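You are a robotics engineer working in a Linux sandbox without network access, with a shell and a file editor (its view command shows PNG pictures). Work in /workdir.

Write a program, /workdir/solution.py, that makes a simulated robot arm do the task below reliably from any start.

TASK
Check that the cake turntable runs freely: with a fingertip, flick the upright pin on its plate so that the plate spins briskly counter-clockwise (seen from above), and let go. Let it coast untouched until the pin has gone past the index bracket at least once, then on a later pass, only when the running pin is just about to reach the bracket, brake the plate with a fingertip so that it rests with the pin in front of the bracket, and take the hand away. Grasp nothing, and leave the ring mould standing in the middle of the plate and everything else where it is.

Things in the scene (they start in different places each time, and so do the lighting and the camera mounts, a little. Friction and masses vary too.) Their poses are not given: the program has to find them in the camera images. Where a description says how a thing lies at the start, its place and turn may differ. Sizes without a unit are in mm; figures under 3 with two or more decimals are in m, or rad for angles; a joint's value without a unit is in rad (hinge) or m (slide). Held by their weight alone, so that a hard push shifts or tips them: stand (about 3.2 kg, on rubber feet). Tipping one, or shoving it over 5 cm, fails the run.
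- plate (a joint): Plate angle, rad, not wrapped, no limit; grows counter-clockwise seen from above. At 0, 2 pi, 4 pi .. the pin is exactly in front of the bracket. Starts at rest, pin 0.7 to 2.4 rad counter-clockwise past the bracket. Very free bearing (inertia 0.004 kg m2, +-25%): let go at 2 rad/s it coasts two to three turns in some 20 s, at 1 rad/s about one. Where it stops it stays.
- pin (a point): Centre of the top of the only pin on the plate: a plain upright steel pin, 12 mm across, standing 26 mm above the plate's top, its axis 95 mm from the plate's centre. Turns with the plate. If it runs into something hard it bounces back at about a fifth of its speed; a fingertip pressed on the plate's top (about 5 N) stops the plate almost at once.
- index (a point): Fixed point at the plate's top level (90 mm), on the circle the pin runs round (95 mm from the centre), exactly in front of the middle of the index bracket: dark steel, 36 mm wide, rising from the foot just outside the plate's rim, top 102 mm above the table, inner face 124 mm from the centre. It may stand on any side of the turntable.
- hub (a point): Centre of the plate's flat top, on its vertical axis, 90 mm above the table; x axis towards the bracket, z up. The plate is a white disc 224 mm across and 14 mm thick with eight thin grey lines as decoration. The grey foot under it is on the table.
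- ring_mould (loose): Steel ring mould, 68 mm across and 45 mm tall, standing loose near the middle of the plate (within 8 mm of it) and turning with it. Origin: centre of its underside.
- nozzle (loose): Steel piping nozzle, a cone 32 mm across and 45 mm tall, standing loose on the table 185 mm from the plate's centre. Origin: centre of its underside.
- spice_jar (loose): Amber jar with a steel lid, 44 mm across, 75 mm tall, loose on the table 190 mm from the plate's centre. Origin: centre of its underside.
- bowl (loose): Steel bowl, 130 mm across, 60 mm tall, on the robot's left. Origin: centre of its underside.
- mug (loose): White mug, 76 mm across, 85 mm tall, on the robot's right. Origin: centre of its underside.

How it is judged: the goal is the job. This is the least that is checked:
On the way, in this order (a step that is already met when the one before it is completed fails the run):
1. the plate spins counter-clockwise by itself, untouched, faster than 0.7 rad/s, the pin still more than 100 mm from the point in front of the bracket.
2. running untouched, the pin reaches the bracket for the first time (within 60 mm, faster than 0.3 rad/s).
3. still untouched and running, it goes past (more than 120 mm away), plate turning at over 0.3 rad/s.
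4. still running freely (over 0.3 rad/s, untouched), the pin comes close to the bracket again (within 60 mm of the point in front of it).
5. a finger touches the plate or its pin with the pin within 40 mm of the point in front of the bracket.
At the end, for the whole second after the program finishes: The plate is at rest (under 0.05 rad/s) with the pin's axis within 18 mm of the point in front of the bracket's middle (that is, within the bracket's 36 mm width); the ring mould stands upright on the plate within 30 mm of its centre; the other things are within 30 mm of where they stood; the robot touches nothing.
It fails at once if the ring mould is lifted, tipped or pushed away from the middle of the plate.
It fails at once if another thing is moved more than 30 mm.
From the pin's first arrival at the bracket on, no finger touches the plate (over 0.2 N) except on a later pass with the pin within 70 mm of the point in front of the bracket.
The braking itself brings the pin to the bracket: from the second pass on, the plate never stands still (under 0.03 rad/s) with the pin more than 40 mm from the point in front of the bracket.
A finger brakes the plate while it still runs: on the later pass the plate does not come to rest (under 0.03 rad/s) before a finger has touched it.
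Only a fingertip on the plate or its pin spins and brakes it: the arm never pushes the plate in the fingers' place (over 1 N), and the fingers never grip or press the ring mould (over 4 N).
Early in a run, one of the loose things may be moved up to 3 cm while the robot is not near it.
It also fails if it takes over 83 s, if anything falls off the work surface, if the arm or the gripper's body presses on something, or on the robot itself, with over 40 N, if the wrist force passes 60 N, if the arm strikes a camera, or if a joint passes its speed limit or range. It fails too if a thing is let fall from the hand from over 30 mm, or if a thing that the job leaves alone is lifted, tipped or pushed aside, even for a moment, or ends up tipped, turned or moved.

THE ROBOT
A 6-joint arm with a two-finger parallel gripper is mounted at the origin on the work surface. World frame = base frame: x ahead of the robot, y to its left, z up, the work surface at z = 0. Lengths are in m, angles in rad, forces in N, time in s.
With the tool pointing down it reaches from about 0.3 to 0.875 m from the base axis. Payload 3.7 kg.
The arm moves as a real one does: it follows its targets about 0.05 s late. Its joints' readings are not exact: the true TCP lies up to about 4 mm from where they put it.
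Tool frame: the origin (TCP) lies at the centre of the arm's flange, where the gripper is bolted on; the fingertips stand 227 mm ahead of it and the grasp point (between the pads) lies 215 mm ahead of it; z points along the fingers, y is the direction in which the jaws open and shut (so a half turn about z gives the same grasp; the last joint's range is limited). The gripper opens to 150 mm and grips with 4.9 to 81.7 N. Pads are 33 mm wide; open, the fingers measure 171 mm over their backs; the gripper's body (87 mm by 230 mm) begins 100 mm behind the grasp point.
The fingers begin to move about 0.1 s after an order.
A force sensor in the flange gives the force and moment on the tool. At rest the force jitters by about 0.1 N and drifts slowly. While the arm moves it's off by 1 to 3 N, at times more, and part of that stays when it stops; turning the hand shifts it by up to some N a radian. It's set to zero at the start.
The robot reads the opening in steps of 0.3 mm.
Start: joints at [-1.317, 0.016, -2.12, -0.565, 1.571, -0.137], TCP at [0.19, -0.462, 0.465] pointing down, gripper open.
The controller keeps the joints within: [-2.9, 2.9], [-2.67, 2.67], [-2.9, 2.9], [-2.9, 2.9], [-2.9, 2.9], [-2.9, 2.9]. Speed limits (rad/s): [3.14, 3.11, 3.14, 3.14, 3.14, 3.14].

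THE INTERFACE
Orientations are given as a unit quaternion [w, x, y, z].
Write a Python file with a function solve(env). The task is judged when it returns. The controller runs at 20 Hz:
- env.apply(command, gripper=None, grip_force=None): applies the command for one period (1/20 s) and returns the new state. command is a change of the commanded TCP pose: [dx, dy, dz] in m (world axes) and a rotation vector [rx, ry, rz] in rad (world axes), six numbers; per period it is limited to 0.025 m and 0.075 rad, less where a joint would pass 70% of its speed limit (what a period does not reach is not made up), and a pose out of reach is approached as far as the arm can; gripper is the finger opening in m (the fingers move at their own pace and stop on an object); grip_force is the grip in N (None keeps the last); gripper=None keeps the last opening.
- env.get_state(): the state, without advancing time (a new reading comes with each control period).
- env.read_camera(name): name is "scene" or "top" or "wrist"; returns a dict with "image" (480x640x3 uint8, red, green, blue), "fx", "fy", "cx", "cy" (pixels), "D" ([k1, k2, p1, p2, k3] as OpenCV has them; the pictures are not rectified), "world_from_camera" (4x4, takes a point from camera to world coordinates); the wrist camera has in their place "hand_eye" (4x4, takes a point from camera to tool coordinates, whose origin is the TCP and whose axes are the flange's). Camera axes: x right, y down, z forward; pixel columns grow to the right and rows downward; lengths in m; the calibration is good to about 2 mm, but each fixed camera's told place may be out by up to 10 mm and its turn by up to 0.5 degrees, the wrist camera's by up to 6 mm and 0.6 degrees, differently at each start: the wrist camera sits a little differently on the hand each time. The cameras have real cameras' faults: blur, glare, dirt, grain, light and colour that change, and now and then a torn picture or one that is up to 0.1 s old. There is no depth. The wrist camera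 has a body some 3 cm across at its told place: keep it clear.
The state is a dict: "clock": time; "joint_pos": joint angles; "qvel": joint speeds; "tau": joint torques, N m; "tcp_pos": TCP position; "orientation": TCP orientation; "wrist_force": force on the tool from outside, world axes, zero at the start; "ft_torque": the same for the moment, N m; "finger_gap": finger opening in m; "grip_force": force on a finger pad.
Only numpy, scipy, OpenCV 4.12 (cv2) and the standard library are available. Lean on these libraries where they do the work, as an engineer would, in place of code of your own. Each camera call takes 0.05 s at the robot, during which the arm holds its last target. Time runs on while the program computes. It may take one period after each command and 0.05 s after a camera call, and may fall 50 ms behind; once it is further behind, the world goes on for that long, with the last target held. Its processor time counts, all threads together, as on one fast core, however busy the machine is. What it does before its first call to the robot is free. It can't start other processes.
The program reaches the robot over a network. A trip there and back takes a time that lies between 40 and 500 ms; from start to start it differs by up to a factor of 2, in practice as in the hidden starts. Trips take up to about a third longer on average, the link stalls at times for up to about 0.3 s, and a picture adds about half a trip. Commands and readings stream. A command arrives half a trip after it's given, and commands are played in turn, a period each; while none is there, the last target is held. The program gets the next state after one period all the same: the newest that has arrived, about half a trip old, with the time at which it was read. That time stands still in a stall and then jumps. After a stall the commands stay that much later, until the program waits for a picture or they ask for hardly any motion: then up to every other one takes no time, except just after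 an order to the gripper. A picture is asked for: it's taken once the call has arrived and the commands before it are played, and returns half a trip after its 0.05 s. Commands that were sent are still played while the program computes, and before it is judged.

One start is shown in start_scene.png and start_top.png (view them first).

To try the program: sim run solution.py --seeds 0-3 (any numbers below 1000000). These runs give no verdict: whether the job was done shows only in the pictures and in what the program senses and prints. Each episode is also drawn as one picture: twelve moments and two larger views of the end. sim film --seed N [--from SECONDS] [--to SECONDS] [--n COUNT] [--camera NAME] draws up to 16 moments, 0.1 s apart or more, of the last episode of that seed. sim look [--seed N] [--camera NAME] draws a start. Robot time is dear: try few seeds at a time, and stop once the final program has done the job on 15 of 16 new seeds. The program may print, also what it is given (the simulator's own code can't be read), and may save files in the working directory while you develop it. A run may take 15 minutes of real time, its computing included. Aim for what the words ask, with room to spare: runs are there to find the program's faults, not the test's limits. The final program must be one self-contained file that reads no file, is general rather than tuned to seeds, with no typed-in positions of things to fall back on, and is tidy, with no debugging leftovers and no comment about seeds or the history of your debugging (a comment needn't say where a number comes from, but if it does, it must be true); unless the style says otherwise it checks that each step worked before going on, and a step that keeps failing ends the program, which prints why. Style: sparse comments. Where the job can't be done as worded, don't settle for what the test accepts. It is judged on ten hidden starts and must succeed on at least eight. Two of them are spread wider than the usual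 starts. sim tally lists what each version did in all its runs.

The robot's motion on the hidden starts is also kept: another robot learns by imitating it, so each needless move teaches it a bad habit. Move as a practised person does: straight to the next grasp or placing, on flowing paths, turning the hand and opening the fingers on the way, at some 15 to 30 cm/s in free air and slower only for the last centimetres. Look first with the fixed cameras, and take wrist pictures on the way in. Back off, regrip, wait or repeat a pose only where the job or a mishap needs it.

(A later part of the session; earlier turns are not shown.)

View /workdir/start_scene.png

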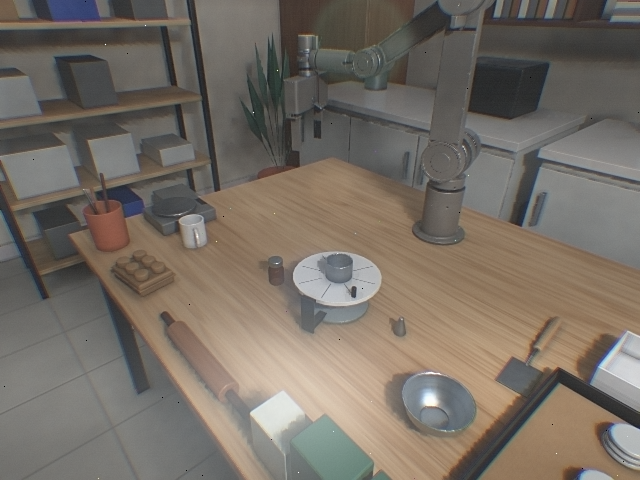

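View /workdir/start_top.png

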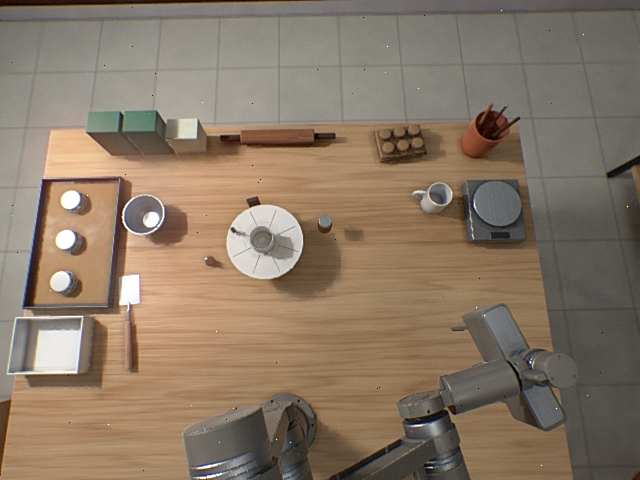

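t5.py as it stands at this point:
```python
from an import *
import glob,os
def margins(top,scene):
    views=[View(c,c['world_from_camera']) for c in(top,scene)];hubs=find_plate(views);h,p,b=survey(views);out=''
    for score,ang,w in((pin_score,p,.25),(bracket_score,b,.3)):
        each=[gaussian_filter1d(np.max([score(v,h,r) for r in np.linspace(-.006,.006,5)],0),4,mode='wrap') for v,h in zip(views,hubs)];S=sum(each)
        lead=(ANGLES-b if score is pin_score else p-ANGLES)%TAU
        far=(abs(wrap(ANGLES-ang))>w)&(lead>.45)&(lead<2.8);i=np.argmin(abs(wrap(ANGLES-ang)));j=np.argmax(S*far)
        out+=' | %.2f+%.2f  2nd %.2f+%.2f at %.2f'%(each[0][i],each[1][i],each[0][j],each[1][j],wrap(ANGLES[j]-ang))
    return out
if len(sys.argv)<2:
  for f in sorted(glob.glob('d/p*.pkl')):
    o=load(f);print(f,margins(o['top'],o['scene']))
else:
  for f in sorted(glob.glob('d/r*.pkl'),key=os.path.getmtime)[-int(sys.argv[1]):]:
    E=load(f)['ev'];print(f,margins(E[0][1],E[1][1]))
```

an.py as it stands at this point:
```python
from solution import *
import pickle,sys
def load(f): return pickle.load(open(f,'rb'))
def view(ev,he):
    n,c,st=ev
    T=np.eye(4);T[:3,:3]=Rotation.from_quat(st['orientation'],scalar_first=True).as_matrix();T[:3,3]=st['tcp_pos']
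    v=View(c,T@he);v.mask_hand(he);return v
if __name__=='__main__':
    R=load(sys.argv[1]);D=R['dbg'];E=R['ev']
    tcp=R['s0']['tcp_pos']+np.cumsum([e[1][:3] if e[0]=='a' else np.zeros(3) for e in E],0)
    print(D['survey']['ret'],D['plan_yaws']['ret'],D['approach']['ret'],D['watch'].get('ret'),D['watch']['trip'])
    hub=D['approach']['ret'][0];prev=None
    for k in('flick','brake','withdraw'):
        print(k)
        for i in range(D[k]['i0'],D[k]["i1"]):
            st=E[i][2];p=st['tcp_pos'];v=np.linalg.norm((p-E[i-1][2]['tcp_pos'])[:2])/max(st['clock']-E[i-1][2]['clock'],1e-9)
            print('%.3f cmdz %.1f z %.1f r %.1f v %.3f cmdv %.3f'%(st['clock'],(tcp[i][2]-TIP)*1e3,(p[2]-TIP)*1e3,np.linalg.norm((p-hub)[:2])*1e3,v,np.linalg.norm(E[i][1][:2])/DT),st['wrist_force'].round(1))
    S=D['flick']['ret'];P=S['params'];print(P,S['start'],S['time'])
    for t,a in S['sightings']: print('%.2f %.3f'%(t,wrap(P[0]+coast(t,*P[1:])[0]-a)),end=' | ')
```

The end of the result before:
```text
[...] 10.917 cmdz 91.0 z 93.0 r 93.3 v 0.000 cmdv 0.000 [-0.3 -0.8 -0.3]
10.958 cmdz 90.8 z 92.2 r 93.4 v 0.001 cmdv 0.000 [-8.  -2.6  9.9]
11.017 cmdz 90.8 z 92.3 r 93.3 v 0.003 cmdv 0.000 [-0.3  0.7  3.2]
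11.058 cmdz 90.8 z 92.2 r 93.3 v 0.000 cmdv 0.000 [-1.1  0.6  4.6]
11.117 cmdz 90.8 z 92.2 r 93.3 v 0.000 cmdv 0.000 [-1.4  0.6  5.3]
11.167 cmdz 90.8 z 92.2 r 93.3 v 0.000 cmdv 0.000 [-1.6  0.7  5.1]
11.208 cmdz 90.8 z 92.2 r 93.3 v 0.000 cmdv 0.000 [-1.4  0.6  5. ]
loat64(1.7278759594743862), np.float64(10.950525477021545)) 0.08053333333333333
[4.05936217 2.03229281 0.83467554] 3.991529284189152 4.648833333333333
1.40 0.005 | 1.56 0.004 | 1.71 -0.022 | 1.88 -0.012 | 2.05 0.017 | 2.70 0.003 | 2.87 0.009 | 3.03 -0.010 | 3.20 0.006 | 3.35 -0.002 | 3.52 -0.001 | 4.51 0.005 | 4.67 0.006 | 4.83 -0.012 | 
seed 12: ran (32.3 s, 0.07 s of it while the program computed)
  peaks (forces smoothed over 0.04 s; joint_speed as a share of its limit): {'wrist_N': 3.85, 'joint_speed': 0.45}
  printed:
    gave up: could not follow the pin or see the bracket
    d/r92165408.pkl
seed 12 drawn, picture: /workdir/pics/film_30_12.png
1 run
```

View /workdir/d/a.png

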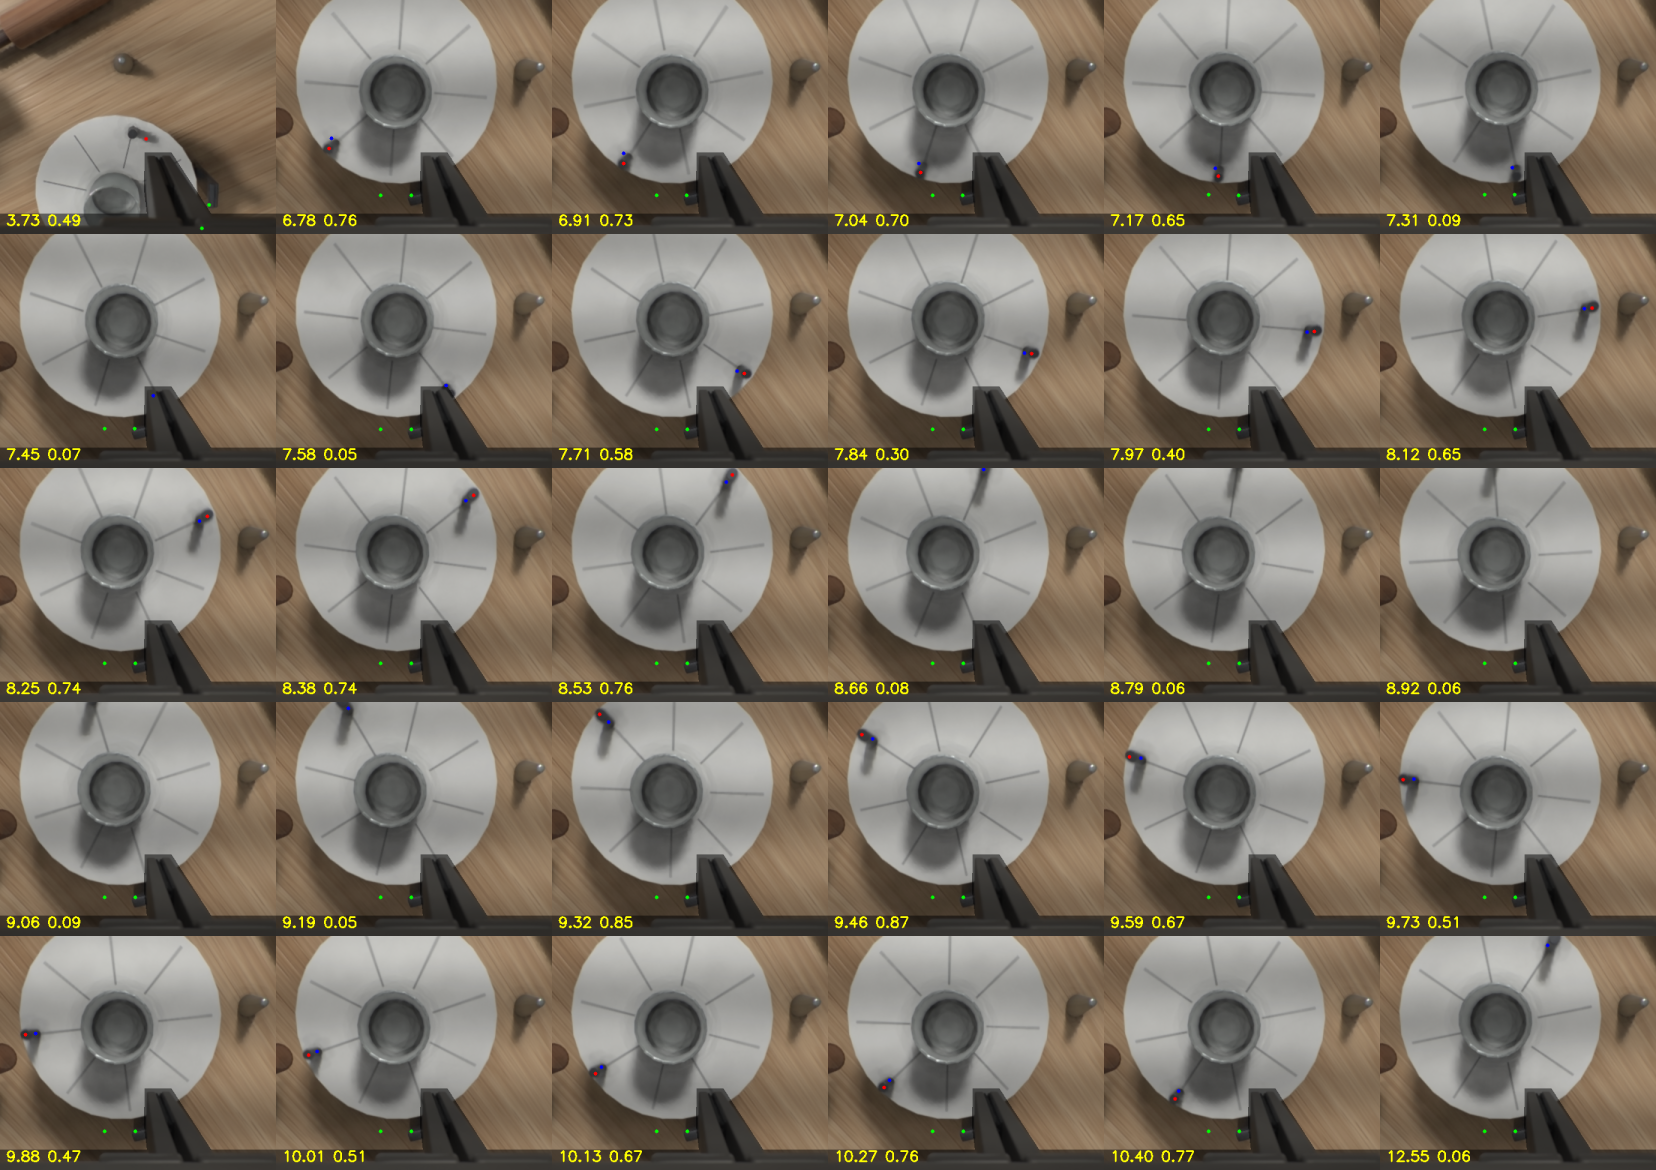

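```bash
cd /workdir; python3 t5.py 14; cat > t6.py <<'E'
from an import *
import glob,os
I=[];J=[]
for f in sorted(glob.glob('d/r*.pkl'),key=os.path.getmtime)[-int(sys.argv[1]):]:
    R=load(f);E=R['ev'];D=R['dbg'];he=D['approach']['he'];v=view(E[D['approach']['i1']-1],he);hub,p=D['approach']['ret'];p0=D['survey']['ret'][1]
    im=cv2.resize(v.rgb.astype(np.uint8)[:,:,::-1],None,fx=2,fy=2);p=find_pin(v,hub,p0,.3);print(f,round(p-p0,3))
    q=v.project(around(hub,np.array([p]),[[.095,0,.026]]))[0,0]*2+.5;cv2.circle(im,tuple(q.astype(int)),2,(0,0,255),-1);x,y=q.astype(int);I.append(im[y-80:y+80,x-100:x+100])
hubs=find_plate(V:=[View(e[1],e[1]['world_from_camera']) for e in E[:2]])
for v,h in zip(V,hubs):
    x,y=v.project(h).astype(int);J.append(cv2.resize(E[V.index(v)][1]['image'][y-60:y+60,x-70:x+70,::-1],(700,600),interpolation=cv2.INTER_CUBIC))
while len(I)%7:I.append(I[0]*0)
cv2.imwrite('d/a.png',np.vstack([np.hstack(I[k:k+7]) for k in range(0,len(I),7)]+[np.hstack(J)]))
E
python3 t6.py 14
```

View /workdir/d/a.png

```text
d/r92161559.pkl  | 0.63+0.68  2nd 0.08+0.00 at -0.51 | 0.01+0.80  2nd 0.13+0.50 at -1.00
d/r92162325.pkl  | 0.80+0.75  2nd 0.00+0.49 at 0.25 | 0.29+1.24  2nd 0.37+0.03 at -1.05
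d/r92162334.pkl  | 0.78+0.86  2nd 0.02+0.00 at 0.28 | 1.04+0.34  2nd 0.05+0.00 at -1.90
d/r92162358.pkl  | 0.75+0.84  2nd 0.00+0.39 at 0.25 | 0.58+1.16  2nd 0.12+0.00 at -1.04
d/r92162359.pkl  | 1.00+1.51  2nd 0.31+0.53 at -0.25 | 0.34+1.25  2nd 0.00+0.48 at -1.88
d/r92162537.pkl  | 0.90+0.81  2nd 0.00+0.32 at -0.25 | 0.01+0.69  2nd 0.54+0.00 at -0.31
d/r92162541.pkl  | 0.93+1.37  2nd 0.01+0.01 at -1.45 | 0.49+0.40  2nd 0.01+0.39 at 0.94
d/r92163903.pkl  | 0.77+0.87  2nd 0.00+0.39 at 0.25 | 0.47+1.21  2nd 0.07+0.01 at 0.58
d/r92163913.pkl  | 0.41+0.69  2nd 0.00+0.03 at -0.49 | 0.23+1.37  2nd 0.25+0.00 at -1.11
d/r92163928.pkl  | 0.77+0.82  2nd 0.01+0.00 at 0.25 | 0.53+0.71  2nd 0.00+0.09 at -0.45
d/r92163968.pkl  | 0.91+0.76  2nd 0.02+0.00 at 0.44 | 0.84+1.02  2nd 0.11+0.24 at -0.63
d/r92164084.pkl  | 0.62+1.10  2nd 0.00+0.35 at 0.25 | 0.00+0.88  2nd 0.00+0.43 at -1.81
d/r92165408.pkl  | 0.98+0.98  2nd 0.25+0.10 at -0.25 | 0.80+0.00  2nd 0.00+0.52 at 0.31
d/r92161559.pkl 0.0
d/r92162325.pkl -0.009
d/r92162334.pkl 0.026
d/r92162358.pkl -0.017
d/r92162359.pkl -0.009
d/r92162537.pkl -0.035
d/r92162541.pkl -0.035
d/r92163903.pkl 0.026
d/r92163913.pkl 0.009
d/r92163928.pkl 0.0
d/r92163968.pkl 0.0
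d/r92164084.pkl -0.017
d/r92165408.pkl -0.166
```

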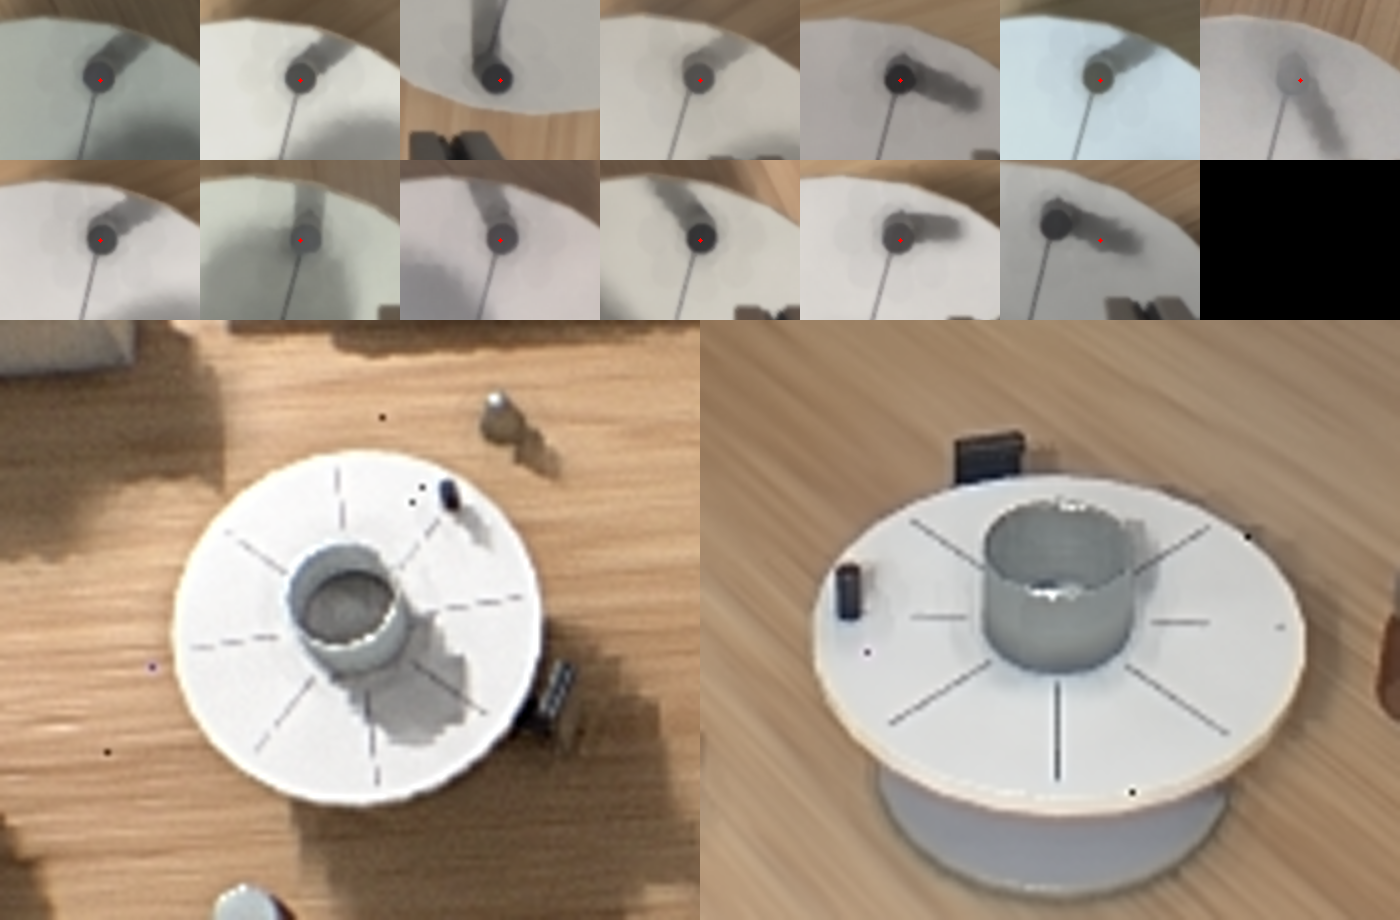

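```bash
cd /workdir; cat > t7.py <<'E'
from an import *
import glob,os
def line_phase(view,hub):
    shade=view.sample(view.shade,around(hub,ANGLES,grid(np.linspace(0.058,0.098,14),[0],[0])))
    dark=np.minimum(np.roll(shade,8,0),np.roll(shade,-8,0))-shade
    score=np.nan_to_num(dark).clip(0,0.15).mean(1).reshape(8,-1).mean(0)
    score=gaussian_filter1d(score,1.5,mode='wrap')
    i=score.argmax();a,b,c=score[i-1],score[i],score[(i+1)%90]
    return (i+0.5*(a-c)/(a-2*b+c))*TAU/720,b/np.median(score)
for f in sorted(glob.glob('d/r*.pkl'),key=os.path.getmtime)[1:]:
    R=load(f);E=R['ev'];D=R['dbg'];he=D['approach']['he'];S=D['flick']['ret'];P=S['params'];w=D['watch']
    if 'ret' in w: hub,b,arr=w['ret']
    else: hub=fit_rim(view(E[w['i0']+3],he),w['args'][0],(8,3));b=w['args'][1]+.24;arr=0
    rows=[]
    for e in E[w['i0']:w.get('i1',999)]:
        if e[0]!='wrist':continue
        v=view(e,he);t=e[2]['clock']-DT-w['trip']/2-S['time'];pr=P[0]+coast(t,*P[1:])[0];ph,q=line_phase(v,hub);a=find_pin(v,hub)
        l=pr+wrap(8*(ph-pr))/8;rows.append((t,l,q,np.nan if a is None else wrap(a-l)))
    t,l,q,d=np.array(rows).T
    z=least_squares(lambda p:(p[0]+coast(t,p[1],p[2])[0]-l)/.015,P,loss='soft_l1');p=z.x
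    sp=Spin(S['time'],0,0);sp.params=p
    print(f,'drag %.2f -> %.2f'%(P[2],p[2]),'arr shift %.3f'%(sp.arrival(b+2*TAU)[0]-arr),'q min %.1f'%q.min(),'pin-line med %.3f sd %.3f'%(np.nanmedian(d),np.nanstd(d)));print('   ',(z.fun*15).round().astype(int).tolist());print('   ',(d*1e3).round().tolist())
E
python3 t7.py; sim film --seed 10 --from 10.1 --to 11.6 --n 16 --camera wrist
```

```text
d/r92162325.pkl drag 0.79 -> 0.80 arr shift -0.043 q min 132.0 pin-line med -0.006 sd 0.008
    [10, -6, 12, -22, -4, -21, 13, 13, -3, -2, 14, -18, -2, 13, -2, -2, 13, -3, -3, -19, 11]
    [6.0, 8.0, 10.0, 14.0, nan, nan, nan, 5.0, -8.0, -10.0, -11.0, -9.0, -6.0, -10.0, -4.0, nan, nan, nan, nan, nan, -7.0]
d/r92162334.pkl drag 0.82 -> 0.80 arr shift -0.028 q min 155.5 pin-line med -0.000 sd 0.008
    [6, -11, -9, 8, 8, 25, -6, -5, -5, -4, -5, -5, 9, -5, -6, 8, 49, 6, -9, 4, -11]
    [-12.0, -14.0, -9.0, -14.0, -6.0, -2.0, -3.0, nan, nan, 8.0, 8.0, 3.0, 2.0, 7.0, 3.0, nan, nan, nan, nan, nan, 5.0]
d/r92162358.pkl drag 0.91 -> 0.93 arr shift -0.027 q min 201.8 pin-line med -0.004 sd 0.005
    [-8, -8, 8, -8, 7, 6, 6, -10, 19, 19, 3, 3, -12, -12, -13, 0, -1, 12, 11, -3, -16, -17, -5, 45, -6, -19, 90, 3]
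    [2.0, -1.0, 7.0, 1.0, 6.0, 2.0, nan, nan, nan, 4.0, -4.0, -4.0, -5.0, -10.0, -4.0, -5.0, -5.0, -7.0, nan, nan, nan, nan, nan, nan, -9.0, -3.0, -4.0, 6.0]
d/r92162359.pkl drag 1.00 -> 0.99 arr shift -0.034 q min 169.3 pin-line med -0.001 sd 0.005
    [-5, -6, 7, 6, -9, 4, 3, 2, 2, 2, 1, 1, 1, 1, -1, 0, 0, 0, -11, 1, 1, 2, -9, -8, 4, 5, -4, 8]
    [-6.0, -11.0, -6.0, -15.0, nan, nan, nan, -6.0, -2.0, -4.0, 1.0, -2.0, 3.0, 2.0, 1.0, 4.0, nan, nan, nan, nan, nan, nan, nan, -3.0, 4.0, 2.0, 0.0, 5.0]
d/r92162537.pkl drag 1.02 -> 1.07 arr shift -0.016 q min 254.7 pin-line med 0.005 sd 0.008
    [16, 1, -14, 0, -1, -1, -2, -2, 10, -3, -16, -4, 8, -5, -5, 7, 41, 41, -4, -5, -5, -4, 6, -3, -3]
    [5.0, 7.0, 12.0, 10.0, 7.0, nan, nan, -10.0, -8.0, -9.0, -11.0, -5.0, -0.0, -8.0, -8.0, nan, nan, nan, nan, nan, 7.0, 5.0, 8.0, 5.0, 6.0]
d/r92162541.pkl drag 1.06 -> 1.09 arr shift -0.040 q min 101.8 pin-line med -0.000 sd 0.005
    [3, 3, 16, -13, -14, 0, -1, -2, 11, -3, -3, -3, -4, -4, 8, 19, -4, 7, -5, -4, -4, 7, 60, -2, -2, -11]
    [7.0, 4.0, 11.0, 8.0, -0.0, nan, nan, nan, -8.0, -5.0, -6.0, 1.0, -2.0, 3.0, -6.0, nan, nan, nan, nan, nan, nan, 3.0, -6.0, -3.0, 4.0, -2.0]
d/r92163903.pkl drag 0.72 -> 0.82 arr shift 0.008 q min 192.3 pin-line med -0.004 sd 0.009
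    [-7, -5, 11, 12, 12, -2, -16, -1, -15, 0, 0, 14, -14, 0, 13, 0, 0, 0, 11, -14]
    [-1.0, 11.0, 23.0, nan, nan, nan, -10.0, -8.0, -12.0, -12.0, -11.0, -3.0, -4.0, nan, nan, nan, nan, -7.0, -3.0, -3.0]
d/r92163913.pkl drag 1.07 -> 1.13 arr shift 0.016 q min 178.0 pin-line med -0.004 sd 0.009
    [115, -13, -11, 5, -7, -6, 22, -4, -3, -3, 22, -16, -4, 7, 6, 4, -8, 1, -1, -3, 50, -20]
    [0.0, 7.0, 11.0, 11.0, nan, nan, 14.0, 6.0, -3.0, -8.0, -13.0, -9.0, -11.0, -6.0, nan, nan, nan, nan, -9.0, -12.0, -8.0, 1.0]
d/r92163928.pkl drag 0.83 -> 0.76 arr shift -0.047 q min 162.5 pin-line med 0.003 sd 0.008
    [3, 1, -17, -4, 23, -8, 5, 3, 2, 15, -13, 1, 0, -1, -12, 1, 2, 3, -20, 6, 7, -2]
    [-4.0, -3.0, 7.0, 11.0, 10.0, nan, nan, nan, 6.0, 12.0, 3.0, -0.0, 7.0, 3.0, nan, nan, nan, nan, nan, -10.0, -13.0, -7.0]
d/r92163968.pkl drag 1.15 -> 1.11 arr shift -0.047 q min 206.8 pin-line med -0.000 sd 0.007
    [16, 3, -12, 3, -10, 5, -8, 5, -8, 6, -7, -20, 6, -7, 6, 6, 7, 6, -6, 6, -5, 5, -6, 5, -5, -5, 142, 4, -6, -15, 54, -6, -6]
    [-6.0, -4.0, -1.0, 0.0, -1.0, -2.0, 2.0, nan, nan, nan, 11.0, 3.0, 3.0, -0.0, 4.0, 7.0, 4.0, 11.0, 5.0, 4.0, nan, nan, nan, nan, nan, nan, nan, -13.0, -12.0, -16.0, -11.0, -8.0, -6.0]
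d/r92164084.pkl drag 0.78 -> 0.80 arr shift 0.007 q min 230.3 pin-line med -0.007 sd 0.005
    [-2, -3, -3, 10, 9, -5, -5, -6, 8, 7, -7, 7, -7, 6, -7, -8, 5, 5, 5, -7, -7, 5, -6, 6]
    [-1.0, -8.0, -11.0, -5.0, nan, nan, nan, -7.0, -2.0, -8.0, -3.0, -9.0, -9.0, -7.0, -12.0, nan, nan, nan, nan, nan, nan, 5.0, -1.0, 4.0]
d/r92165408.pkl drag 0.81 -> 0.79 arr shift 10.856 q min 177.1 pin-line med -0.004 sd 0.009
    [-3, -1, 0, 1, 2, 3, 52, -12, -10, -9, 7, -8, 8, 8, 9, -7, -6, 9, -5, 9, -5, -5, -4, 9, 9, -4, -4, -5, -5, -5, 8, -18, 7, -6, 6, 5, 5, 5, -8, -8, 14, 106, -10, -11]
    [11.0, 13.0, 7.0, -4.0, nan, nan, nan, -10.0, -9.0, -7.0, -12.0, -12.0, -14.0, -9.0, nan, nan, nan, nan, nan, -3.0, 0.0, 11.0, 10.0, 8.0, 8.0, 10.0, 13.0, 10.0, 0.0, 2.0, -4.0, nan, nan, nan, nan, -15.0, nan, -10.0, -12.0, -9.0, -10.0, -7.0, -6.0, nan]
picture: /workdir/pics/part_0_10.png
```

View /workdir/pics/part_0_10.png

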